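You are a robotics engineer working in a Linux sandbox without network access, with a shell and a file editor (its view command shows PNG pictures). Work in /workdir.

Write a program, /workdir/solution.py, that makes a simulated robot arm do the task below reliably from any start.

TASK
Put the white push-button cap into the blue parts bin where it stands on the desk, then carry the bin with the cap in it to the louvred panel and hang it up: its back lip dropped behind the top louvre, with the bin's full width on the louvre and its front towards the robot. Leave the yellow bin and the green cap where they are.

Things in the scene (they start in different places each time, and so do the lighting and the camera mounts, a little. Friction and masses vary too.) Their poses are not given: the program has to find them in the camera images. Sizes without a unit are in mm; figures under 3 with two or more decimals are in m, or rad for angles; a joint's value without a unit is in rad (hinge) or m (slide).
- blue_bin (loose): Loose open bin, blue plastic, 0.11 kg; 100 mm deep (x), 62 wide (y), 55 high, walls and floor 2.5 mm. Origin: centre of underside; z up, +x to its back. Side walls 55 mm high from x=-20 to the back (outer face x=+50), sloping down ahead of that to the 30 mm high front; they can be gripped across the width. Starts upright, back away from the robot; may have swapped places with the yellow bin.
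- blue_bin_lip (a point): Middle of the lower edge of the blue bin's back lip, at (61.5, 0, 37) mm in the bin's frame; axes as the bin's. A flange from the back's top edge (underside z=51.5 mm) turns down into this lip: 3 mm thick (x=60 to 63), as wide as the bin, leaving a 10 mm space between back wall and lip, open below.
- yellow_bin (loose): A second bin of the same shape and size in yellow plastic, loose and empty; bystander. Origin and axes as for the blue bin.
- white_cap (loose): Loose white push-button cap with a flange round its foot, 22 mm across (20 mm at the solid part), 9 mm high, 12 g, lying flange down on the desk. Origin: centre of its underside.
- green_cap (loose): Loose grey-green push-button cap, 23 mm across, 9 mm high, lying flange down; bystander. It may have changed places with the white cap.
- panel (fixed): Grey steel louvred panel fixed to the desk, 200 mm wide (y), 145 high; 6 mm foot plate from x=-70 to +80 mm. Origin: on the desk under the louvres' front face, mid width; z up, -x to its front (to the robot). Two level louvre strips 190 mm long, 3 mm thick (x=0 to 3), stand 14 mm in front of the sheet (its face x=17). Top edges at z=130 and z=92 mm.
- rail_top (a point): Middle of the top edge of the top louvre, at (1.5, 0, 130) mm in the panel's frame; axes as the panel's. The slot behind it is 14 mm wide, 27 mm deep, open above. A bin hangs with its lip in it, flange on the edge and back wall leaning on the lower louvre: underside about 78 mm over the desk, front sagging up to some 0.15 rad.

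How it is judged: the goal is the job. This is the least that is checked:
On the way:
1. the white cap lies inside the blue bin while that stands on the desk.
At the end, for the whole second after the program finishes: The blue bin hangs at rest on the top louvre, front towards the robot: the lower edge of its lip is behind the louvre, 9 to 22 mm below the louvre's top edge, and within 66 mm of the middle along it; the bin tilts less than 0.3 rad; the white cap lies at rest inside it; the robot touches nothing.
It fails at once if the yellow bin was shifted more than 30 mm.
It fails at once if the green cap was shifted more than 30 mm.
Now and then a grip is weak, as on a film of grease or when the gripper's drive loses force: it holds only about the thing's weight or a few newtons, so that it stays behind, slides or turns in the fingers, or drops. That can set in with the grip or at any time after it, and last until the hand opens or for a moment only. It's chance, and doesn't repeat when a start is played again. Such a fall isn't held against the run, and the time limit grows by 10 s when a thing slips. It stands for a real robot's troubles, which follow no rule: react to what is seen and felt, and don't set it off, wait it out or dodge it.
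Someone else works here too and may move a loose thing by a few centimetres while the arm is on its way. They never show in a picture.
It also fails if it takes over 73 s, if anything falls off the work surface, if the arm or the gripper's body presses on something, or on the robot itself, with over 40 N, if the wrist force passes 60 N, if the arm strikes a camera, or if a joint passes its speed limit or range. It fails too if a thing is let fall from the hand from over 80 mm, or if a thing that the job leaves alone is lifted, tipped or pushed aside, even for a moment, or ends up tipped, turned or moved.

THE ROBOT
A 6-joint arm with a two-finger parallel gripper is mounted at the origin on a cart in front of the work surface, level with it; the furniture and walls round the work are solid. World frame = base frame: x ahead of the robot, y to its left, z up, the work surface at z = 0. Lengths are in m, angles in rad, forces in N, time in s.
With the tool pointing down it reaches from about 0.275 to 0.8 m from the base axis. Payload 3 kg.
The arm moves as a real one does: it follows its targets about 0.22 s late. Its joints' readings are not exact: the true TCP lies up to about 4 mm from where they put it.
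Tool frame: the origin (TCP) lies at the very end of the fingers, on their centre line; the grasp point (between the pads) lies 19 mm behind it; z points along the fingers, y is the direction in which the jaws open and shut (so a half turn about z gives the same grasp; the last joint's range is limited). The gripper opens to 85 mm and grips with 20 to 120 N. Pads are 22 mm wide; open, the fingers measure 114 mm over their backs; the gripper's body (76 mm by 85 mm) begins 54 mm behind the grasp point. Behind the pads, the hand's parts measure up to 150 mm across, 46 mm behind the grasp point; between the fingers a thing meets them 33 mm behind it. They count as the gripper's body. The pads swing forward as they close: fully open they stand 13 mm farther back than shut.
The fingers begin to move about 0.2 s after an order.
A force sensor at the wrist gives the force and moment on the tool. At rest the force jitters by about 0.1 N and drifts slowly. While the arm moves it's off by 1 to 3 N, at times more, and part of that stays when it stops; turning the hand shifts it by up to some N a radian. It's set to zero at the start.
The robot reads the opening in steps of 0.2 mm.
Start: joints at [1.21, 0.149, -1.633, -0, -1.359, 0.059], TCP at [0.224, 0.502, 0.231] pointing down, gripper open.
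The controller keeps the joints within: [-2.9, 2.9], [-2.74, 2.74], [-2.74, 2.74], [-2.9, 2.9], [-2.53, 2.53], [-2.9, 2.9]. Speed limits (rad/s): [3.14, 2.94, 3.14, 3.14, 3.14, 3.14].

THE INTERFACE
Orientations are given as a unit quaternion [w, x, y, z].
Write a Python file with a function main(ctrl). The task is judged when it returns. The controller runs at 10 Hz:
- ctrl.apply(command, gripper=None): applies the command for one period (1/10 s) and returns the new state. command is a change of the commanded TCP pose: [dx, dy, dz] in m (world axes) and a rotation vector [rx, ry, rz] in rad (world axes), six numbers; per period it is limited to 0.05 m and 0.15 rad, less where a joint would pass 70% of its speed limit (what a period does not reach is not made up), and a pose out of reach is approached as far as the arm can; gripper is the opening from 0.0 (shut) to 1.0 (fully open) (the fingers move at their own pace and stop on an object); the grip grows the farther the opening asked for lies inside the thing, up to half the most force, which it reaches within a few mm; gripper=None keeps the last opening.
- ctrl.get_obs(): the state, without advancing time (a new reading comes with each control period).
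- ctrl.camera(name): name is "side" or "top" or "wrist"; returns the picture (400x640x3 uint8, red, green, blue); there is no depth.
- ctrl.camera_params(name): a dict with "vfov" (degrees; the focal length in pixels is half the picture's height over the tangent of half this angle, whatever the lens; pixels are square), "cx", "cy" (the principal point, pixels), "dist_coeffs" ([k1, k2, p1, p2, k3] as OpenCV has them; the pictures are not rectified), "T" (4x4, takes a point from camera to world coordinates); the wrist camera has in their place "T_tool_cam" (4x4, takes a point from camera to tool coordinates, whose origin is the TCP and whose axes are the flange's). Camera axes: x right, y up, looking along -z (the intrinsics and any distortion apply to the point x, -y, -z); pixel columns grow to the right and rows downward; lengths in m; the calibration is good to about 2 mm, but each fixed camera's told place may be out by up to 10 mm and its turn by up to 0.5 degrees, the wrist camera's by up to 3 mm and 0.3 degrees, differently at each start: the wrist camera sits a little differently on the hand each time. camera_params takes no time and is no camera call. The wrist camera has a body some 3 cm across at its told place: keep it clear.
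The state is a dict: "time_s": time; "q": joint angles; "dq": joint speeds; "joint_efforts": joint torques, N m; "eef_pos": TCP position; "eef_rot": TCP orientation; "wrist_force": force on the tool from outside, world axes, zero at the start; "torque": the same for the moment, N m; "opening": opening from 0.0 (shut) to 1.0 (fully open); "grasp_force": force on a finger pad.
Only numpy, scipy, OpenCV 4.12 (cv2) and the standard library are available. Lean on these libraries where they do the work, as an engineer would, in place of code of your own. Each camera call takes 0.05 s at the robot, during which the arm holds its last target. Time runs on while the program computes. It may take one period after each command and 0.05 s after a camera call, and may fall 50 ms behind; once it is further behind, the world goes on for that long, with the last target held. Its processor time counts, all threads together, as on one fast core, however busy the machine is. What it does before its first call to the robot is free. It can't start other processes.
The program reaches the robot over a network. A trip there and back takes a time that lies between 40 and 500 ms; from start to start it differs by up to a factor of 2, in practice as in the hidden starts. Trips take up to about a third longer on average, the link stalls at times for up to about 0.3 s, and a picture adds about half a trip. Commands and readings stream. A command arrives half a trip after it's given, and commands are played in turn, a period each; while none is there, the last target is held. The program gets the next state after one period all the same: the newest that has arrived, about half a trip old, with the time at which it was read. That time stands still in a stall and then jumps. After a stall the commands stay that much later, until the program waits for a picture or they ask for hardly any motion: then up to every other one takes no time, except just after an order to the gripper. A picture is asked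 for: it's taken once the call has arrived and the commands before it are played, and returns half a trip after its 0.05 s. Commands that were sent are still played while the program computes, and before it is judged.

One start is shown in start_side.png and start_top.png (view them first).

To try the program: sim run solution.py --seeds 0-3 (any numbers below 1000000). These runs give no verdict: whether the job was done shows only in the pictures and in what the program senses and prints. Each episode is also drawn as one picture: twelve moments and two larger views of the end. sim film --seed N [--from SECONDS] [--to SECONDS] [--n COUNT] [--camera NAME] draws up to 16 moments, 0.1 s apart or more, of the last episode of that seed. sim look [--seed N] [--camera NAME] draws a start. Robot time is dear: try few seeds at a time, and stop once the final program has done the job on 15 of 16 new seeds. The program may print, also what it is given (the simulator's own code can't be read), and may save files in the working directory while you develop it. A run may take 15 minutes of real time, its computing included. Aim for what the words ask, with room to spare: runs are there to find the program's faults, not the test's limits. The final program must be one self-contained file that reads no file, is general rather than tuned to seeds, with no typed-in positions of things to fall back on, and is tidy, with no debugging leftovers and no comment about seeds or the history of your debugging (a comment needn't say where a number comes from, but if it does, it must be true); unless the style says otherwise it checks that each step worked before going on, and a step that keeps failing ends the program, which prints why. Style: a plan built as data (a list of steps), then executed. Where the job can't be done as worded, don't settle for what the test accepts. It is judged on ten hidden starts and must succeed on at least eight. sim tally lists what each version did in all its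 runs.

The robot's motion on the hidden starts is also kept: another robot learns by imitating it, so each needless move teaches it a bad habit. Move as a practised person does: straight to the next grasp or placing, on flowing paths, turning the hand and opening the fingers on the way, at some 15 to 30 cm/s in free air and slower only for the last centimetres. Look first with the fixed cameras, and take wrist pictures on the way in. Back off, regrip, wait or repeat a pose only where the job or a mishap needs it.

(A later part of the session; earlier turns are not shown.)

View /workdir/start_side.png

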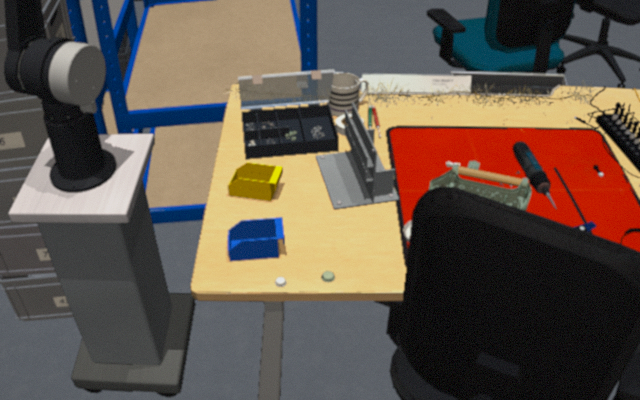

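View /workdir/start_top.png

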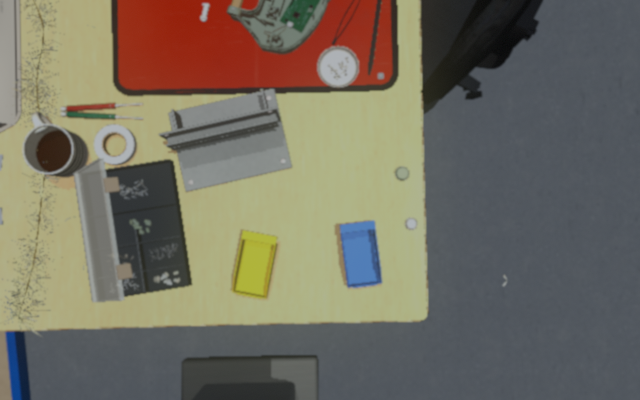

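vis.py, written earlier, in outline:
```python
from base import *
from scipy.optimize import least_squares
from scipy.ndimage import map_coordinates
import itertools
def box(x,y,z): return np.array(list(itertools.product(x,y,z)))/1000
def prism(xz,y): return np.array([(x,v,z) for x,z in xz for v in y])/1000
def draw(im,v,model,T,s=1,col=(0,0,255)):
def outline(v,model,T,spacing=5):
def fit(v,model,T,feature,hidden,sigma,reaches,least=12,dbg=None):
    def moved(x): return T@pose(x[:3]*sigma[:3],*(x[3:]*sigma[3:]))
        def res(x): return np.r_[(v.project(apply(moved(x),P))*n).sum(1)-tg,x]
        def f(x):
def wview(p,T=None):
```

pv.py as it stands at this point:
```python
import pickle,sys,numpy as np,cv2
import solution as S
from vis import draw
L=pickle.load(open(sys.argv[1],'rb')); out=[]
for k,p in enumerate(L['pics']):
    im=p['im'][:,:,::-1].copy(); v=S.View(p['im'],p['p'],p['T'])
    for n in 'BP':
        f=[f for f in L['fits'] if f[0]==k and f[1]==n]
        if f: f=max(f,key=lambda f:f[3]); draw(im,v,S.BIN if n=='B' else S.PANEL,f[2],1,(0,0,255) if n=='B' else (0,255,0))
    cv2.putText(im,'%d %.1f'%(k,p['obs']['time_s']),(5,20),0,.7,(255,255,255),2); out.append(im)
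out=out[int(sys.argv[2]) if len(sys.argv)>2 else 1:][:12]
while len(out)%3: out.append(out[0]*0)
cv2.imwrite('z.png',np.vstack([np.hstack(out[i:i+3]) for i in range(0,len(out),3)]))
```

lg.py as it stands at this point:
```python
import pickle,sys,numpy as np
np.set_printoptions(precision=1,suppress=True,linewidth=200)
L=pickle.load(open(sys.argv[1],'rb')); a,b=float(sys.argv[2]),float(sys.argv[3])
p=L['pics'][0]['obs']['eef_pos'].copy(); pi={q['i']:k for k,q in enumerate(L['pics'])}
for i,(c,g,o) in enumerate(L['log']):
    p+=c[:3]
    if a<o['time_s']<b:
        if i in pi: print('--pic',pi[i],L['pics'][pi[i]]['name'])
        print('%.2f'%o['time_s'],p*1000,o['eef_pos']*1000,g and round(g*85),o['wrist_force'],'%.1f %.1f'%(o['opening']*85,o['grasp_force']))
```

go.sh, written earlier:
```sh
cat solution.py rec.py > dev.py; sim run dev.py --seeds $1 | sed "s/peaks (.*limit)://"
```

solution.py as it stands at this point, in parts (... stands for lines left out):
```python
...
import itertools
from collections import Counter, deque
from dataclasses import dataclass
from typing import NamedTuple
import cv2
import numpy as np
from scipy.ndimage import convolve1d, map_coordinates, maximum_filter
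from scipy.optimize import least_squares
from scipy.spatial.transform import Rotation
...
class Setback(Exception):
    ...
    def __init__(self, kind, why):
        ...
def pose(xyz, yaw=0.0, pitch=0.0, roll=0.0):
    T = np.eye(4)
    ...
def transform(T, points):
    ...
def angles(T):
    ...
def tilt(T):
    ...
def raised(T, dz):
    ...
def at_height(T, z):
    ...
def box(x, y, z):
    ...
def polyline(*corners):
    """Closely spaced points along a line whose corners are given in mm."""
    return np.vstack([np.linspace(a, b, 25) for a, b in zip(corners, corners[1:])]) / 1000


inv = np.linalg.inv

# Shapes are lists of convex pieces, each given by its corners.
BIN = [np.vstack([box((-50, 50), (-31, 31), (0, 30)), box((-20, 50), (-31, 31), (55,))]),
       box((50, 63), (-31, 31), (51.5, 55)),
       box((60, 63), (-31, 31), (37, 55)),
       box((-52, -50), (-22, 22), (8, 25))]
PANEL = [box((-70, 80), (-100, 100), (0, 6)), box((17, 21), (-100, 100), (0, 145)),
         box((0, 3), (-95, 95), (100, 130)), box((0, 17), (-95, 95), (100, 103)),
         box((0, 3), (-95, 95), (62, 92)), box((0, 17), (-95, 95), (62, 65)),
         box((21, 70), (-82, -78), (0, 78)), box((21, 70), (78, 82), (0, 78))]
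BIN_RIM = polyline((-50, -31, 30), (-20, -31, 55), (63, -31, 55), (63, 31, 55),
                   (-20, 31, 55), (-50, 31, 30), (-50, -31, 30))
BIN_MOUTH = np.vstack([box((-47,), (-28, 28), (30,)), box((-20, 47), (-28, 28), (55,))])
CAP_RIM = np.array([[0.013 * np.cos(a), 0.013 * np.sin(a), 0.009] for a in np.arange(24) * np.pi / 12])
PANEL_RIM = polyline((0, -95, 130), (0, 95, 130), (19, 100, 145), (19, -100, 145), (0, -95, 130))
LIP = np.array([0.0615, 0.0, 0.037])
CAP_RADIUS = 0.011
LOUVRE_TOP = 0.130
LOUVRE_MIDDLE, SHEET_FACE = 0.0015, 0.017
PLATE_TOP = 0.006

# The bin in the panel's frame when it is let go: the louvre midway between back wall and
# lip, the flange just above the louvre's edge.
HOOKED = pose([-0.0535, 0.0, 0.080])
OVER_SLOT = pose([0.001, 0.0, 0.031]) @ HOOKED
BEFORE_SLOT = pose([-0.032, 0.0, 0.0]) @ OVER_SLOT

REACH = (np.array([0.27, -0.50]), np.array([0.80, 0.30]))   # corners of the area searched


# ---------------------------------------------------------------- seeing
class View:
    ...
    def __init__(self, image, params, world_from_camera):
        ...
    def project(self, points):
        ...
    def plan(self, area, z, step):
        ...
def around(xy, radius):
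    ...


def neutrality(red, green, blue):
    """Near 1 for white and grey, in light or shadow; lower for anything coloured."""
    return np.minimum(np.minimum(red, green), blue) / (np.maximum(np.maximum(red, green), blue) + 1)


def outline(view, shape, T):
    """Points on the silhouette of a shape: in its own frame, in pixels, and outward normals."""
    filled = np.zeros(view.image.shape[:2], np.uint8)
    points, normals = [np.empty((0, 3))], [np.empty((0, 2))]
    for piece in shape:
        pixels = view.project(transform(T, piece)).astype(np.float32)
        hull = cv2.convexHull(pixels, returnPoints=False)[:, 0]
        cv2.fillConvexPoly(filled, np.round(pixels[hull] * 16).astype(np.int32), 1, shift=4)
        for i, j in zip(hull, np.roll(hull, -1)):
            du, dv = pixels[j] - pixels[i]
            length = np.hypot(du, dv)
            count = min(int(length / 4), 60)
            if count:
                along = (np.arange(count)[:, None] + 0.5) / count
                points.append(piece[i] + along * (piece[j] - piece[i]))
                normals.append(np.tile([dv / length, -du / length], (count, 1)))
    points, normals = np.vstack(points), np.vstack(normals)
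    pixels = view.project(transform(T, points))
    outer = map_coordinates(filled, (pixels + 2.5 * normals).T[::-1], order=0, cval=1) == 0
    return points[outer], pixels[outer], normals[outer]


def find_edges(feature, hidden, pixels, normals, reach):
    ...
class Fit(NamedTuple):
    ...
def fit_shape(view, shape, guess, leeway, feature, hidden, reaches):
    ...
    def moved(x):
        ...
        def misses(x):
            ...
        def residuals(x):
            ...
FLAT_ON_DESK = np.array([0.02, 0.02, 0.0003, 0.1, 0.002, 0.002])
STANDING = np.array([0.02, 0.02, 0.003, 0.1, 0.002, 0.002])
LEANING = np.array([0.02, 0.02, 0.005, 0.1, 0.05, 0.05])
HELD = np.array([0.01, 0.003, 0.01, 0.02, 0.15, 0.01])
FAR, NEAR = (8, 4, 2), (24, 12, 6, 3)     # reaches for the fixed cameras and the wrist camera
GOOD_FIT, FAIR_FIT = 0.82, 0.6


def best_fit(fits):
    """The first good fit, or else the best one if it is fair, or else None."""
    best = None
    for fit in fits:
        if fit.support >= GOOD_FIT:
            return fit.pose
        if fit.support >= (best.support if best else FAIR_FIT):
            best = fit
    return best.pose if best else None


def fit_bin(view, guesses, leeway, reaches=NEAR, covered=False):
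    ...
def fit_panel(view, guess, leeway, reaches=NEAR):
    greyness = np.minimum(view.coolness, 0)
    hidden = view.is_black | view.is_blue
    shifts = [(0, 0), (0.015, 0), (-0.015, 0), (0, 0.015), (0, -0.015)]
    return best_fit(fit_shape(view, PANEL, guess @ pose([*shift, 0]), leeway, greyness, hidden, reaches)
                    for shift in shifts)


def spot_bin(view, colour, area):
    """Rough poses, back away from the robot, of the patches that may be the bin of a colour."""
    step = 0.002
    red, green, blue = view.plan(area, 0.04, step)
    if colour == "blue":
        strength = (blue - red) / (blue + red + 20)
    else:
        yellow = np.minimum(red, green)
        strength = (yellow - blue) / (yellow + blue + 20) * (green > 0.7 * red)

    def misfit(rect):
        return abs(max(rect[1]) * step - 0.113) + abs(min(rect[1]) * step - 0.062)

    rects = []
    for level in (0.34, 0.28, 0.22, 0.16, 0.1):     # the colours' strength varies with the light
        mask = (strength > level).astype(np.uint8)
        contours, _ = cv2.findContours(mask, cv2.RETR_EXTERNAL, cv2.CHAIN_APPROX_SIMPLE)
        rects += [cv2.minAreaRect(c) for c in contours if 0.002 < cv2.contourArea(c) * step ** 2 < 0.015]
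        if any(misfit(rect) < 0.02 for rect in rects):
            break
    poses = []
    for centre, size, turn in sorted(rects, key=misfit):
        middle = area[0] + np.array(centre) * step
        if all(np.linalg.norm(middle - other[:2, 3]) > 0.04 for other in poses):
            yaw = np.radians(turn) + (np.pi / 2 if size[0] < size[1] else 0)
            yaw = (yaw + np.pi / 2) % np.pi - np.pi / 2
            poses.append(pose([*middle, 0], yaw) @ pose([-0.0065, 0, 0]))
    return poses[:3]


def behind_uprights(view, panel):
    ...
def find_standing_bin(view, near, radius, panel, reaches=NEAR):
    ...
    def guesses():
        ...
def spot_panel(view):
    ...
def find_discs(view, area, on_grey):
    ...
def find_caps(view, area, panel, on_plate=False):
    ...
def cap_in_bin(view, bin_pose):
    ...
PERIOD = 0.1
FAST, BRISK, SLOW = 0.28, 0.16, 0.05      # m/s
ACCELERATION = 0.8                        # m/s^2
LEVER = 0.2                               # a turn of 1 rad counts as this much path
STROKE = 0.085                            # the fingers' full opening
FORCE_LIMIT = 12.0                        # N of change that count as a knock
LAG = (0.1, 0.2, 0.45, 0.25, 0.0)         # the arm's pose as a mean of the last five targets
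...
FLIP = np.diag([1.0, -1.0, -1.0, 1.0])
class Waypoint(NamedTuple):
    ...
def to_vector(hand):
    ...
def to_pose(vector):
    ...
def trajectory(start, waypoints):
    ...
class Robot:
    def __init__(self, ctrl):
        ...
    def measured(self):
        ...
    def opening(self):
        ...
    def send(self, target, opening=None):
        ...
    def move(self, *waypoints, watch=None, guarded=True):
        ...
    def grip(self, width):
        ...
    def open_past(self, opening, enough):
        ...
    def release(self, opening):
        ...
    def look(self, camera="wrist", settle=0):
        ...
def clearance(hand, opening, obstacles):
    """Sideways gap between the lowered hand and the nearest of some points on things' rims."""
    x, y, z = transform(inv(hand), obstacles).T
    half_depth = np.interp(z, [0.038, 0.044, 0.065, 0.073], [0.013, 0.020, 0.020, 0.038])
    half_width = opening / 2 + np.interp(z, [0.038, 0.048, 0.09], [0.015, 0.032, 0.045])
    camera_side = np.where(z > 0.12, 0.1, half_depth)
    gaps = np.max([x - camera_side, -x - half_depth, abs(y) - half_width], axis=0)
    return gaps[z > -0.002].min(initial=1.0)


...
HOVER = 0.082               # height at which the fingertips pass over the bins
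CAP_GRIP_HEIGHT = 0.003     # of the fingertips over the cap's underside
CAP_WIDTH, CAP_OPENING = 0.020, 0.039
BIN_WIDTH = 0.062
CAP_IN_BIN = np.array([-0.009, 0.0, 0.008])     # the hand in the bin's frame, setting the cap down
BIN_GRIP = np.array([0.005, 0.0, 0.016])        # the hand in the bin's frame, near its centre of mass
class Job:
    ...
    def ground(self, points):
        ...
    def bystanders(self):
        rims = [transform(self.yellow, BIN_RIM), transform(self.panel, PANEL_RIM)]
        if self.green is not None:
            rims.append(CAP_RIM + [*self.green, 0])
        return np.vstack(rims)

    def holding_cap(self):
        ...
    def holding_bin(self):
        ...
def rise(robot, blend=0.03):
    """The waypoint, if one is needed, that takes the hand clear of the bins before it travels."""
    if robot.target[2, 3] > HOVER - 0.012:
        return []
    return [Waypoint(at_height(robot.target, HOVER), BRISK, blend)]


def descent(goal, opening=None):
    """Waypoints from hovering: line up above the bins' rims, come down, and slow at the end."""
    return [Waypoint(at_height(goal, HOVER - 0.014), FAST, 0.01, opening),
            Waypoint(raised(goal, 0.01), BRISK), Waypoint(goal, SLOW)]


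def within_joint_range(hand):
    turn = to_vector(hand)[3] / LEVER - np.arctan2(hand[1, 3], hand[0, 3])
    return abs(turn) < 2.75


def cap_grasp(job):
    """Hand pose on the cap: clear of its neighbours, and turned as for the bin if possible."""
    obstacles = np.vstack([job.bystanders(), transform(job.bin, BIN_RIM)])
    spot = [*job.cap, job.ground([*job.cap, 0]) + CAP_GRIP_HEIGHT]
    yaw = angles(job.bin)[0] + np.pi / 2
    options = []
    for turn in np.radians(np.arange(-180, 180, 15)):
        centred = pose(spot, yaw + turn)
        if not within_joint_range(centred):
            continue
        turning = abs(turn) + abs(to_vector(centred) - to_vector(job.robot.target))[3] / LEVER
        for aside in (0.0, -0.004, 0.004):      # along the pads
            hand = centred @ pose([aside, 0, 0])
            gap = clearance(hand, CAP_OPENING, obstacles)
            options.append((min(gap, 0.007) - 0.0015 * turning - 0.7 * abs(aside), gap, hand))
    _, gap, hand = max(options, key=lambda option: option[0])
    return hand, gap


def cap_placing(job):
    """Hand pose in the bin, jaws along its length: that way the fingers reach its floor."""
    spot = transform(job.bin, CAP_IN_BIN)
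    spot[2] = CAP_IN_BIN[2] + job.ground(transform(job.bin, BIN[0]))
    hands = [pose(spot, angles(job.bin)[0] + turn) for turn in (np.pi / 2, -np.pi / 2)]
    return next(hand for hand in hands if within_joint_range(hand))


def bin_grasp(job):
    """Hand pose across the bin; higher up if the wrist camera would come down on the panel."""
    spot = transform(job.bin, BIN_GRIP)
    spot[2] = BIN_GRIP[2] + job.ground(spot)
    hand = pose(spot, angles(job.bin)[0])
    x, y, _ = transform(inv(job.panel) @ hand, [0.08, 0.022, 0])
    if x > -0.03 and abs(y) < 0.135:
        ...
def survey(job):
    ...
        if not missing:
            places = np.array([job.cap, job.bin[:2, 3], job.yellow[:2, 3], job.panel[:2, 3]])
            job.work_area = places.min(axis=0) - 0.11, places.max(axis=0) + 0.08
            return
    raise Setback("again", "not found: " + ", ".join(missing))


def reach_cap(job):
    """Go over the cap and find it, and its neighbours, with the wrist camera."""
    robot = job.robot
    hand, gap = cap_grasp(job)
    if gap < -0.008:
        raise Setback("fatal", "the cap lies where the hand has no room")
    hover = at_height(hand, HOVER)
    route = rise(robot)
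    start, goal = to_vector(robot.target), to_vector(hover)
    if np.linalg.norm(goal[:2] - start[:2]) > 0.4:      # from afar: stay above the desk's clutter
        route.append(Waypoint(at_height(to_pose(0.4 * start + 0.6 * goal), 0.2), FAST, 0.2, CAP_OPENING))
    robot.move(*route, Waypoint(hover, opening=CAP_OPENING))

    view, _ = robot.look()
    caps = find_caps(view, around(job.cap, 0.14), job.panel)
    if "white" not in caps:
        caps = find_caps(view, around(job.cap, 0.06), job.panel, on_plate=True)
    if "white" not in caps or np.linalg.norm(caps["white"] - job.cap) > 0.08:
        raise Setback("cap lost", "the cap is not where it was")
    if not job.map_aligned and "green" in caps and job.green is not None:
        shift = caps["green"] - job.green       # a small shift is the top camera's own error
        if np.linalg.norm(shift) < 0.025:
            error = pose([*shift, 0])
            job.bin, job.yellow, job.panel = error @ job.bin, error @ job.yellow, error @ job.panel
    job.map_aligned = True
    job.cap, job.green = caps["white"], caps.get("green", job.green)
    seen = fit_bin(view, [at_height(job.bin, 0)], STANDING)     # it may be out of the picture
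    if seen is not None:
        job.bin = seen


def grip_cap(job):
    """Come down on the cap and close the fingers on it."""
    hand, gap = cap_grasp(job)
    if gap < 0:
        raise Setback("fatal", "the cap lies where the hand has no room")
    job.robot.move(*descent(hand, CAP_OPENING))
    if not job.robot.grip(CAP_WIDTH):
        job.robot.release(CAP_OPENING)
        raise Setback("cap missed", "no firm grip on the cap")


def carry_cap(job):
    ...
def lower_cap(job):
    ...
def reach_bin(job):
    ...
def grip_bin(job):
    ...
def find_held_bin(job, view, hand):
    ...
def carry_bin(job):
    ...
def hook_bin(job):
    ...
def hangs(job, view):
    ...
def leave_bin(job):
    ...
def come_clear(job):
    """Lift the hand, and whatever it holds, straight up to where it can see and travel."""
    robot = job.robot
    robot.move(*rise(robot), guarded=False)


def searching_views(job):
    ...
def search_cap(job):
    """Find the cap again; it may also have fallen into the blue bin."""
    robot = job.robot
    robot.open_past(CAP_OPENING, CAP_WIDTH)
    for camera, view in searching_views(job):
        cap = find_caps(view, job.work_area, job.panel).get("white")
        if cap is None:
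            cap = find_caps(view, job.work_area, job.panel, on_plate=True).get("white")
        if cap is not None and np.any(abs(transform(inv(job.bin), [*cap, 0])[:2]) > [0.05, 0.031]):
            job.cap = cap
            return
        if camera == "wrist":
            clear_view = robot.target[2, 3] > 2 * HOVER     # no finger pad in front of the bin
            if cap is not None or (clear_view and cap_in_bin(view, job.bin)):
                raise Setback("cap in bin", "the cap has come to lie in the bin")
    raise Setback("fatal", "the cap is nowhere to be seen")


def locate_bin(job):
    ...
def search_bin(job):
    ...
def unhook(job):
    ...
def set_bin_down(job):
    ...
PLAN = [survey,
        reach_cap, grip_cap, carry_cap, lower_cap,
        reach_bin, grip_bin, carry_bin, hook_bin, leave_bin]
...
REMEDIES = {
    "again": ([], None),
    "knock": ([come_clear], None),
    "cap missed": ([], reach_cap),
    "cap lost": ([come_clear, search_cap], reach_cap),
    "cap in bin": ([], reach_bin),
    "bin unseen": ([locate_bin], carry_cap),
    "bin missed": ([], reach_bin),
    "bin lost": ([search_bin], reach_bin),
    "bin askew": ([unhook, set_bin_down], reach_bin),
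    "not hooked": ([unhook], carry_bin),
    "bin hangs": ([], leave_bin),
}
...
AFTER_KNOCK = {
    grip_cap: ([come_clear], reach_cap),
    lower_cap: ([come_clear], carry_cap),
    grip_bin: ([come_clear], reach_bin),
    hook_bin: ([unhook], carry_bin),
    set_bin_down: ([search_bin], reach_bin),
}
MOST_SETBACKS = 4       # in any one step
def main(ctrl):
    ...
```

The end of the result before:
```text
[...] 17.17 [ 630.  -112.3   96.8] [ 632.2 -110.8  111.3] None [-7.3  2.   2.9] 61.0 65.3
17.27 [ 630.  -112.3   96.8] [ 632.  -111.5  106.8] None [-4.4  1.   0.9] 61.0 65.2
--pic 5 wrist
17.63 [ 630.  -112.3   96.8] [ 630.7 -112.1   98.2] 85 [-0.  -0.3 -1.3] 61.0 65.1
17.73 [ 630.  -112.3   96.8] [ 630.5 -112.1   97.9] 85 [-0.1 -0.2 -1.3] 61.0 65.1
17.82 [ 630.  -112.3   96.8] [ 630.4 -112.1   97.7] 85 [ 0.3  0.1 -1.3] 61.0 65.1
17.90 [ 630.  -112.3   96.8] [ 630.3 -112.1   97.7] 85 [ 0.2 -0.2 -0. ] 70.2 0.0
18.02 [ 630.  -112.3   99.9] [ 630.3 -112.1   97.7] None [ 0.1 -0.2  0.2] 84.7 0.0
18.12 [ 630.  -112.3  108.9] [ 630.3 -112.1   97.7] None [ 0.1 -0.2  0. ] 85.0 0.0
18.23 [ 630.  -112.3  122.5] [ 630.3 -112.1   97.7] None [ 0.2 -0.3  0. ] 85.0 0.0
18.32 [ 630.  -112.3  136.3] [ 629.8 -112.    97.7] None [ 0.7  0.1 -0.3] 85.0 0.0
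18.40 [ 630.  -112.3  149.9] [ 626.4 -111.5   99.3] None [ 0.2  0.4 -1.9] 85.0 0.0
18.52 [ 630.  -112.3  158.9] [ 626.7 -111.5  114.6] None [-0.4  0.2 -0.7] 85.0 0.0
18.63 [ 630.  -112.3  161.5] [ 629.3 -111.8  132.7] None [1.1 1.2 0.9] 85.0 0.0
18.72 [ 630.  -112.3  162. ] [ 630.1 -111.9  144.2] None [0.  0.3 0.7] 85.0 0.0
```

```bash
cd /workdir; python3 - <<'E'
s=open('solution.py').read()
def rep(a,b,n=None):
    global s
    assert a in s,a
    s=s.replace(a,b)
rep("HOOKED = pose([-0.0535,","HOOKED = pose([-0.0548,")
rep("pose([0.001, 0.0, 0.031])","pose([0.0008, 0.0, 0.031])")
rep('''the louvre midway between back wall and
# lip, the flange''','''the louvre about midway between back wall
# and lip, the flange''')
rep('''def box(x''','''def backed_off(hand, z):
    """The hand drawn back along its fingers to the height z."""
    return hand @ pose([0, 0, (z - hand[2, 3]) / hand[2, 2]])


def box(x''')
rep('''BIN_MOUTH =''','''BIN_EDGES = np.vstack([BIN_RIM, polyline((-52, -31, 8), (50, -31, 8), (50, 31, 8), (-52, 31, 8), (-52, -31, 8))])
BIN_MOUTH =''')
rep("[transform(self.yellow, BIN_RIM),","[transform(self.yellow, BIN_EDGES),")
rep("transform(job.bin, BIN_RIM)])","transform(job.bin, BIN_EDGES)])")
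rep("rims = [","edges = ["); rep("rims.append","edges.append"); rep("np.vstack(rims)","np.vstack(edges)")
rep("points on things' rims","points on things' edges")
rep("np.interp(z, [0.038, 0.044, 0.065, 0.073], [0.013, 0.020, 0.020, 0.038])","np.interp(z, [0.015, 0.038, 0.044, 0.065, 0.073], [0.011, 0.014, 0.020, 0.020, 0.038])")
rep('''def best_fit(fits):''','''def best_fit(fits, good=GOOD_FIT):''')
rep("if fit.support >= GOOD_FIT:","if fit.support >= good:")
rep('''    return best_fit(fit_shape(view, PANEL, guess @ pose([*shift, 0]), leeway, greyness, hidden, reaches)
                    for shift in shifts)
''','''    fits = (fit_shape(view, PANEL, guess @ pose([*shift, 0]), leeway, greyness, hidden, reaches)
            for shift in shifts)
    return best_fit(fits, good=0.7)


def fit_yellow_bin(view, guess):
    feature = 250 * (yellowness(*cv2.split(view.image)) - 0.2)
    return best_fit([fit_shape(view, BIN, guess, STANDING, feature, view.is_black, NEAR)])
''')
rep('''    if colour == "blue":
        strength = (blue - red) / (blue + red + 20)
    else:
        yellow = np.minimum(red, green)
        strength = (yellow - blue) / (yellow + blue + 20) * (green > 0.7 * red)
''','''    strength = (blue - red) / (blue + red + 20) if colour == "blue" else yellowness(red, green, blue)
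''')
rep('''def outline(''','''def yellowness(red, green, blue):
    yellow = np.minimum(red, green)
    return (yellow - blue) / (yellow + blue + 20) * (green > 0.7 * red)


def outline(''')
rep("[Waypoint(at_height(robot.target, HOVER), BRISK, blend)]","[Waypoint(backed_off(robot.target, HOVER), BRISK, blend)]")
rep("Lift the hand, and whatever it holds, straight up to","Lift the hand, and whatever it holds, to")
rep('''    return [Waypoint(at_height(goal, HOVER - 0.014), FAST, 0.01, opening),
            Waypoint(raised(goal, 0.01), BRISK), Waypoint(goal, SLOW)]''','''    return [Waypoint(backed_off(goal, HOVER - 0.014), FAST, 0.01, opening),
            Waypoint(backed_off(goal, goal[2, 3] + 0.01), BRISK), Waypoint(goal, SLOW)]''')
a=s.index('def cap_grasp'); b=s.index('def cap_placing')
s=s[:a]+'''def cap_grasp(job):
    """Hand pose on the cap, and its gap to the neighbours.

    The hand is turned as for the bin if there is room.  Next to a wall it takes the cap off
    the pads' middle and leans away.
    """
    obstacles = np.vstack([job.bystanders(), transform(job.bin, BIN_EDGES)])
    spot = [*job.cap, job.ground([*job.cap, 0]) + CAP_GRIP_HEIGHT]
    yaw = angles(job.bin)[0] + np.pi / 2
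    stances = [(pose([0, 0, 0]), 0.0)]      # with what each costs, counted as gap lost
    for side in (-1, 1):
        stances += [(pose([side * 0.003, 0, 0]), 0.002), (pose([0, 0, 0], 0, side * 0.22), 0.002),
                    (pose([side * 0.003, 0, 0], 0, side * 0.22), 0.0035)]
    options = []
    for turn in np.radians(np.arange(-180, 180, 15)):
        upright = pose(spot, yaw + turn)
        if not within_joint_range(upright):
            continue
        turning = abs(turn) + abs(to_vector(upright) - to_vector(job.robot.target))[3] / LEVER
        for stance, cost in stances:
            gap = clearance(upright @ stance, CAP_OPENING, obstacles)
            options.append((min(gap, 0.007) - 0.0015 * turning - cost, gap, upright @ stance))
            if gap >= 0.007 and not cost:
                break
    _, gap, hand = max(options, key=lambda option: option[0])
    return hand, gap


'''+s[b:]
a=s.index('def reach_cap'); b=s.index('def grip_cap')
s=s[:a]+'''def camera_error(job, caps):
    """How far off a camera places things against the map, going by the green cap."""
    if "green" in caps and job.green is not None and np.linalg.norm(caps["green"] - job.green) < 0.03:
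        return caps["green"] - job.green
    return np.zeros(2)


def reach_cap(job):
    """Go over the cap and find it, and its neighbours, with the wrist camera."""
    robot = job.robot
    hand, gap = cap_grasp(job)
    if gap < -0.012:
        raise Setback("fatal", "the cap lies where the hand has no room")
    hover = backed_off(hand, HOVER)
    route = rise(robot)
    start, goal = to_vector(robot.target), to_vector(hover)
    if np.linalg.norm(goal[:2] - start[:2]) > 0.4:      # from afar: stay above the desk's clutter
        route.append(Waypoint(at_height(to_pose(0.4 * start + 0.6 * goal), 0.2), FAST, 0.2, CAP_OPENING))
    robot.move(*route, Waypoint(hover, opening=CAP_OPENING))

    view, _ = robot.look()
    caps = find_caps(view, around(job.cap, 0.14), job.panel)
    if not job.map_aligned:         # the wrist camera is the better guide for the hand
        shift = pose([*camera_error(job, caps), 0])
        job.bin, job.yellow, job.panel = shift @ job.bin, shift @ job.yellow, shift @ job.panel
        job.map_aligned = True
    job.green = caps.get("green", job.green)
    if np.linalg.norm(job.bin[:2, 3] - job.cap) < 0.18:
        seen = fit_bin(view, [job.bin], STANDING)
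        job.bin = job.bin if seen is None else seen
    if np.linalg.norm(job.yellow[:2, 3] - job.cap) < 0.14:
        seen = fit_yellow_bin(view, job.yellow)
        job.yellow = job.yellow if seen is None else seen
    if "white" not in caps:
        caps = find_caps(view, around(job.cap, 0.06), job.panel, on_plate=True)
    if "white" not in caps or np.linalg.norm(caps["white"] - job.cap) > 0.08:
        raise Setback("cap lost", "the cap is not where it was")
    job.cap = caps["white"]


'''+s[b:]
rep('''        cap = find_caps(view, job.work_area, job.panel).get("white")
''','''        caps = find_caps(view, job.work_area, job.panel)
        cap = caps.get("white")
''')
rep('''            job.cap = cap
            return''','''            job.cap = cap - camera_error(job, caps)
            return''')
open('solution.py','w').write(s)
E
awk 'length>112' solution.py
cat > t13.py <<'E'
import pickle,numpy as np,glob,os,cv2
import solution as S
from vis import draw
np.set_printoptions(precision=3,suppress=True,linewidth=250)
of=S.fit_shape
def fs(*a):
    r=of(*a); print(' q%.2f'%r.support,end=''); return r
S.fit_shape=fs
for f in sorted(glob.glob('d/r_21[89]*.pkl')):
    L=pickle.load(open(f,'rb')); p=L['pics'][0]; Y=S.spot_bin(S.View(p['im'],p['p'],p['T']),'yellow',S.REACH)[0]; p=L['pics'][1]
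    if p['name']=='wrist' and Y[1,3]<-.2:
        T=S.fit_yellow_bin(S.View(p['im'],p['p'],p['T']),Y); print(None if T is None else ((T-Y)[:3,3],S.angles(T)[0]-S.angles(Y)[0]))
E
python3 t13.py;  sh go.sh 215 | grep -v drawn; f=$(ls -t d/r_*|head -1); python3 pv.py $f 1; python3 lg.py $f 4 11 | cut -c1-110
```

View /workdir/z.png

```text
BIN_EDGES = np.vstack([BIN_RIM, polyline((-52, -31, 8), (50, -31, 8), (50, 31, 8), (-52, 31, 8), (-52, -31, 8))])
 q1.00(array([ 0.013, -0.001, -0.004]), np.float64(0.0025516128356734558))
 q0.97(array([ 0.001, -0.011, -0.001]), np.float64(0.005984482036374916))
 q1.00(array([ 0.01 , -0.004, -0.   ]), np.float64(0.012508560043222205))
 q0.98(array([-0.003, -0.012, -0.001]), np.float64(0.01256452372079412))
 q0.99(array([-0.012, -0.01 , -0.003]), np.float64(0.00859560161804368))
 q0.98(array([-0.008, -0.007, -0.002]), np.float64(0.009759478620821483))
 q1.00(array([ 0.004,  0.01 , -0.002]), np.float64(0.012512996376667307))
 q1.00(array([ 0.001,  0.002, -0.003]), np.float64(0.016150922377684063))
 q0.99(array([-0.   , -0.018, -0.001]), np.float64(0.0053674406789903095))
 q1.00(array([ 0.007,  0.004, -0.003]), np.float64(-0.007375242755189491))
 q0.96(array([ 0.001,  0.   , -0.003]), np.float64(0.0066643951805128165))
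 q1.00(array([ 0.002,  0.013, -0.   ]), np.float64(0.010975368645782685))
 q0.98(array([-0.   , -0.019, -0.002]), np.float64(0.006966405083925556))
 q1.00(array([-0.006, -0.009, -0.002]), np.float64(0.004171670146224882))
 q1.00(array([-0.004,  0.006, -0.003]), np.float64(0.002415341548207004))
 q0.98(array([ 0.009,  0.009, -0.005]), np.float64(0.013477551778210972))
 q0.96(array([ 0.008, -0.002, -0.001]), np.float64(0.000991718363541061))
 q1.00(array([-0.004,  0.005, -0.003]), np.float64(0.0017879015582785776))
 q0.68(array([-0.001, -0.005, -0.002]), np.float64(-0.0035940079434189365))
 q1.00(array([ 0.004, -0.004, -0.003]), np.float64(0.017119486388641136))
 q0.99(array([-0.003,  0.004, -0.002]), np.float64(0.01028175426552156))
seed 215: ran (22.07 s, 0.42 s of it while the program computed)
   {'wrist_N': 28.23, 'joint_speed': 0.42}; upsets: ['white_cap was moved 25 mm at 3.6 s']
  printed:
    4.6 s, reach_cap: the cap is not where it was.
    Done: the bin hangs on the top louvre with the cap in it.
    d/r_219757_3380.pkl 0B1.00 0P0.85 1B1.00 4B1.00 5B0.89 6B0.98 7B1.00 7P0.74 8B0.98 9B0.90
    lip [-25.5   2.  153.9] [ 0.005 -0.029 -0.002]; lip [  7.4   0.2 120.2] [ 0.    -0.007 -0.001]; lip [  5.4   0.4 117.3] [ 0.001 -0.139 -0.   ]; 
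1 run
4.03 [ 511.9 -324.5   86.8] [ 484.6 -246.5  118. ] 39 [ 0.5 -0.4 -1. ] 39.0 0.0
4.12 [ 515.4 -334.7   83.2] [ 492.4 -268.6  110.5] 39 [0.5 0.1 0. ] 39.0 0.0
4.22 [ 516.5 -337.6   82.2] [ 500.9 -293.1  101.9] 39 [ 0.7 -0.3  0.7] 39.0 0.0
4.33 [ 516.6 -338.1   82. ] [ 506.8 -311.5   95. ] 39 [ 0.1  0.1 -1.1] 39.0 0.0
--pic 1 wrist
4.66 [ 516.6 -338.1   82. ] [ 515.3 -335.6   84.2] None [-0.1  0.1  0.2] 39.0 0.0
--pic 2 wrist
4.98 [ 516.6 -338.1   82. ] [ 516.5 -337.7   82.9] None [-0.1  0.1  0.1] 39.0 0.0
--pic 3 side
5.30 [ 515.6 -338.3   82. ] [ 516.6 -338.    82.6] 39 [-0.3  0.   0.1] 39.0 0.0
5.38 [ 512.6 -338.9   82. ] [ 516.6 -338.1   82.6] 39 [-0.2  0.1 -0.1] 39.0 0.0
5.49 [ 507.5 -339.9   82. ] [ 517.1 -338.5   82.6] 39 [-0.3  0.1  0.2] 39.0 0.0
5.60 [ 502.4 -340.9   82. ] [ 517.3 -339.    82.7] 39 [0.9 0.4 0.1] 39.0 0.0
5.70 [ 499.3 -341.5   82. ] [ 513.7 -338.7   82.7] 39 [-0.   0.2  1.1] 39.0 0.0
5.80 [ 498.5 -341.7   82. ] [ 509.8 -339.7   82.5] 39 [-0.2 -1.5 -0.3] 39.0 0.0
5.91 [ 498.3 -341.7   82. ] [ 505.2 -341.    82.1] 39 [1.  0.4 0.3] 39.0 0.0
--pic 4 wrist
6.23 [ 498.5 -341.1   78.7] [ 498.9 -342.    82.3] 39 [0.  0.1 0.1] 39.0 0.0
6.32 [ 498.9 -339.1   69. ] [ 498.8 -341.6   82.5] 39 [ 0.3 -0.2  0. ] 39.0 0.0
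6.42 [ 499.3 -336.1   54.9] [ 498.8 -341.3   82.1] None [-0.1 -0.4  0.2] 39.0 0.0
6.53 [ 499.7 -332.9   40.7] [ 498.6 -340.7   79.8] None [-0.2  0.5  0.7] 39.0 0.0
6.62 [ 500.  -329.8   26.5] [ 500.6 -342.    74.3] None [ 0.6 -0.2  1.3] 39.0 0.0
6.73 [ 500.3 -327.3   15.6] [ 499.4 -340.9   60.6] None [-0.9 -0.  -0. ] 39.0 0.0
6.83 [ 500.5 -326.2   10.3] [ 498.3 -337.2   45.8] None [-0.   0.1 -0.4] 39.0 0.0
6.92 [ 500.6 -325.2    5.9] [ 498.8 -333.3   33.1] None [ 0.3 -0.1 -0.4] 39.0 0.0
7.03 [ 500.7 -324.6    3.4] [ 499.5 -329.7   22.1] None [-0.9 -1.5  0.4] 39.0 0.0
7.12 [ 500.7 -324.5    3. ] [ 500.1 -327.2   14.5] None [-0.7  0.2 -0.8] 39.0 0.0
7.16 [ 500.7 -324.5    3. ] [ 500.3 -326.7   12.6] 0.0 [-0.5  0.3 -0.1] 39.0 0.0
7.33 [ 500.7 -324.5    3. ] [ 500.8 -324.9    6.1] 0.0 [-0.2 -0.2 -0.3] 39.0 0.0
7.42 [ 500.7 -324.5    3. ] [ 500.8 -324.6    4.9] 0.0 [-0.4  0.1 -0. ] 39.0 0.0
7.53 [ 500.7 -324.5    3. ] [ 500.9 -324.5    4.2] 0.0 [-0.3  0.2 -0.1] 39.0 0.0
7.63 [ 500.7 -324.5    3. ] [ 500.9 -324.4    3.9] 0.0 [-0.2  0.1  0. ] 24.5 0.0
7.73 [ 500.7 -324.5    3. ] [ 500.9 -324.5    4. ] 0.0 [-6.  -0.8 13.7] 13.4 58.5
7.83 [ 500.7 -324.5    3. ] [ 500.8 -324.5    3.9] 0.0 [-6.4 -0.4 12.9] 12.9 58.5
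7.92 [ 500.6 -325.3    6.6] [ 500.8 -324.5    3.9] None [-6.3 -0.3 12.8] 12.9 58.5
8.03 [ 500.3 -327.7   17.3] [ 500.8 -324.5    3.9] None [-6.3 -0.4 13. ] 12.9 58.5
8.13 [ 499.9 -331.    32.2] [ 500.8 -324.5    3.9] None [-6.3 -0.2 12.9] 12.9 58.5
8.22 [ 499.5 -334.3   47.2] [ 500.8 -324.5    3.9] None [-6.2 -0.3 12.9] 12.9 58.5
8.32 [ 500.8 -335.    62.3] [ 500.3 -323.8    4.3] None [-0.3 -0.1 -0.8] 12.9 58.0
8.43 [ 504.8 -330.6   73.7] [ 497.8 -321.3   10.7] None [ 0.1 -0.7 -1.5] 12.7 58.0
8.53 [ 511.7 -320.8   80.3] [ 500.1 -323.3   26.5] None [0.7 0.  0.1] 12.7 58.0
8.62 [ 522.5 -303.8   82. ] [ 502.1 -328.4   44.6] None [0.3 0.1 1.6] 12.7 58.0
8.73 [ 536.1 -281.7   82. ] [ 503.3 -331.1   60.8] None [0.  0.6 0.2] 12.7 58.0
8.83 [ 545.3 -258.2   82. ] [ 505.4 -329.7   71.4] None [-1.9 -0.9  0.3] 12.7 58.0
8.93 [ 546.8 -236.1   82. ] [ 513.2 -319.8   78.1] None [-2.2  0.1 -0.5] 12.7 58.0
9.03 [ 540.8 -214.8   82. ] [ 524.  -304.8   82.8] None [ 0.8 -0.8 -0.2] 12.7 58.0
9.13 [ 526.9 -193.8   82. ] [ 536.3 -283.1   85.7] None [-0.3 -0.5  0. ] 12.7 58.0
9.22 [ 509.4 -174.5   82. ] [ 542.4 -264.8   85.8] None [ 1.2 -1.   0. ] 12.7 58.0
9.33 [ 491.9 -155.4   82. ] [ 543.7 -238.8   85.5] None [ 1.6  0.7 -0.2] 12.7 58.0
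9.43 [ 474.4 -136.2   82. ] [ 537.6 -217.    85.5] None [ 1.2 -0.5  1.3] 12.7 58.0
9.53 [ 457.9 -118.2   82. ] [ 525.7 -196.1   85.7] None [ 0.1  0.3 -0.9] 12.7 58.0
9.61 [ 445.9 -105.1   82. ] [ 514.5 -181.1   85.9] None [-0.2 -0.4 -0.1] 12.7 58.0
9.73 [438.7 -97.2  82. ] [ 494.1 -156.6   86.3] None [ 1.3 -1.2  1.9] 12.7 58.0
9.83 [436.7 -95.   82. ] [ 477.5 -137.8   86.5] None [-0.2  0.6  0.6] 12.7 58.0
9.92 [436.3 -94.6  82. ] [ 465.1 -123.9   86.6] None [0.1 1.5 0.3] 12.7 58.0
--pic 5 wrist
10.33 [435.8 -95.1  78.3] [438.7 -96.   84. ] None [-0.3  0.4  0.1] 12.7 58.0
10.43 [434.5 -96.5  67.4] [437.6 -95.2  83.1] None [-0.2  0.1  0.1] 12.7 58.0
10.53 [434.3 -96.7  51.9] [437.1 -95.1  82. ] None [0.3 0.1 0. ] 12.7 58.0
10.63 [434.3 -96.7  36.4] [437.6 -95.2  79.5] None [-0.3 -0.4  0.9] 12.7 58.0
10.73 [434.3 -96.7  22.8] [437.8 -95.3  71.1] None [ 0.3 -1.2  0.5] 12.7 58.0
10.83 [434.3 -96.7  16.1] [436.7 -95.1  56.7] None [ 0.5 -0.4  0.3] 12.7 58.0
10.93 [434.3 -96.7  11.2] [435.6 -95.   41.6] None [-0.3 -0.8 -0.1] 12.7 58.0
```

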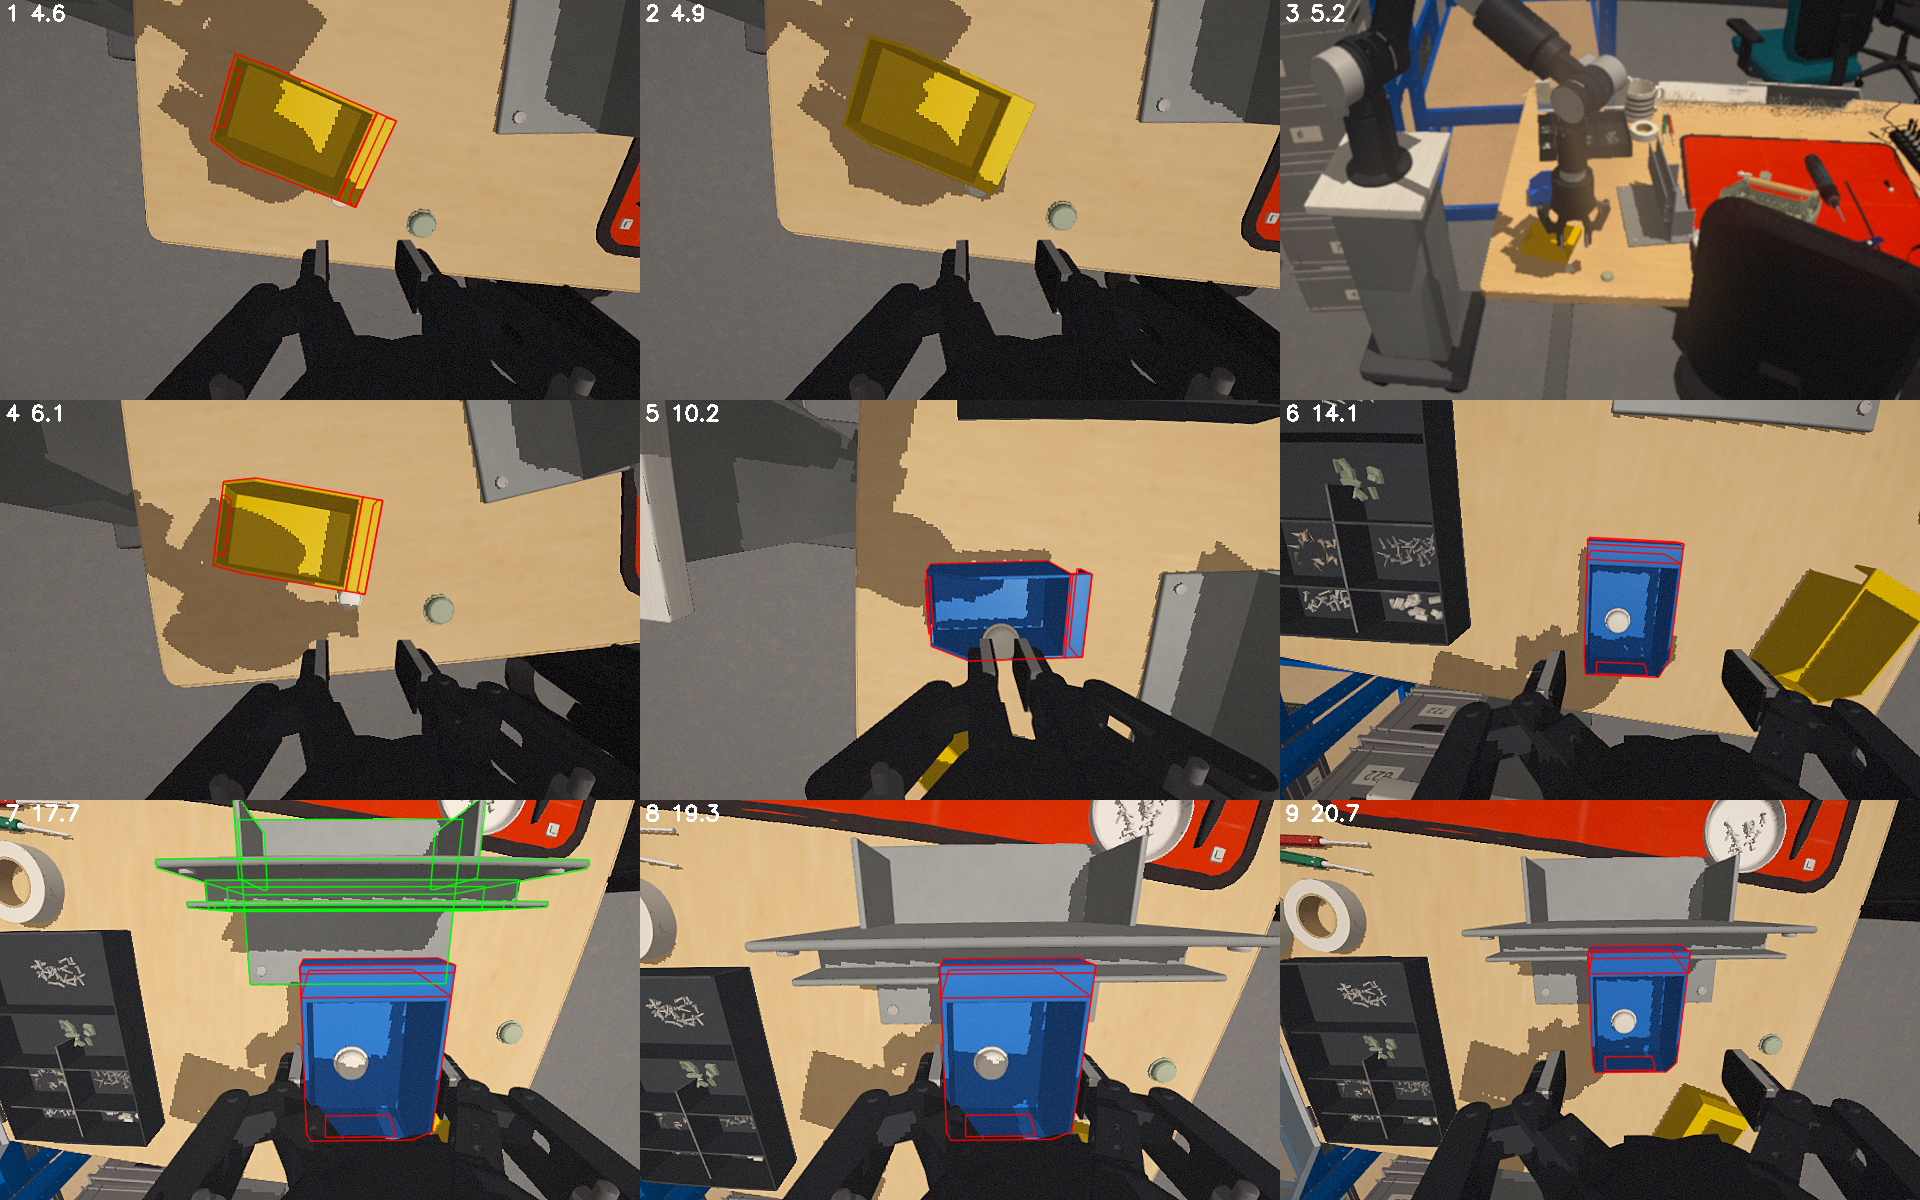

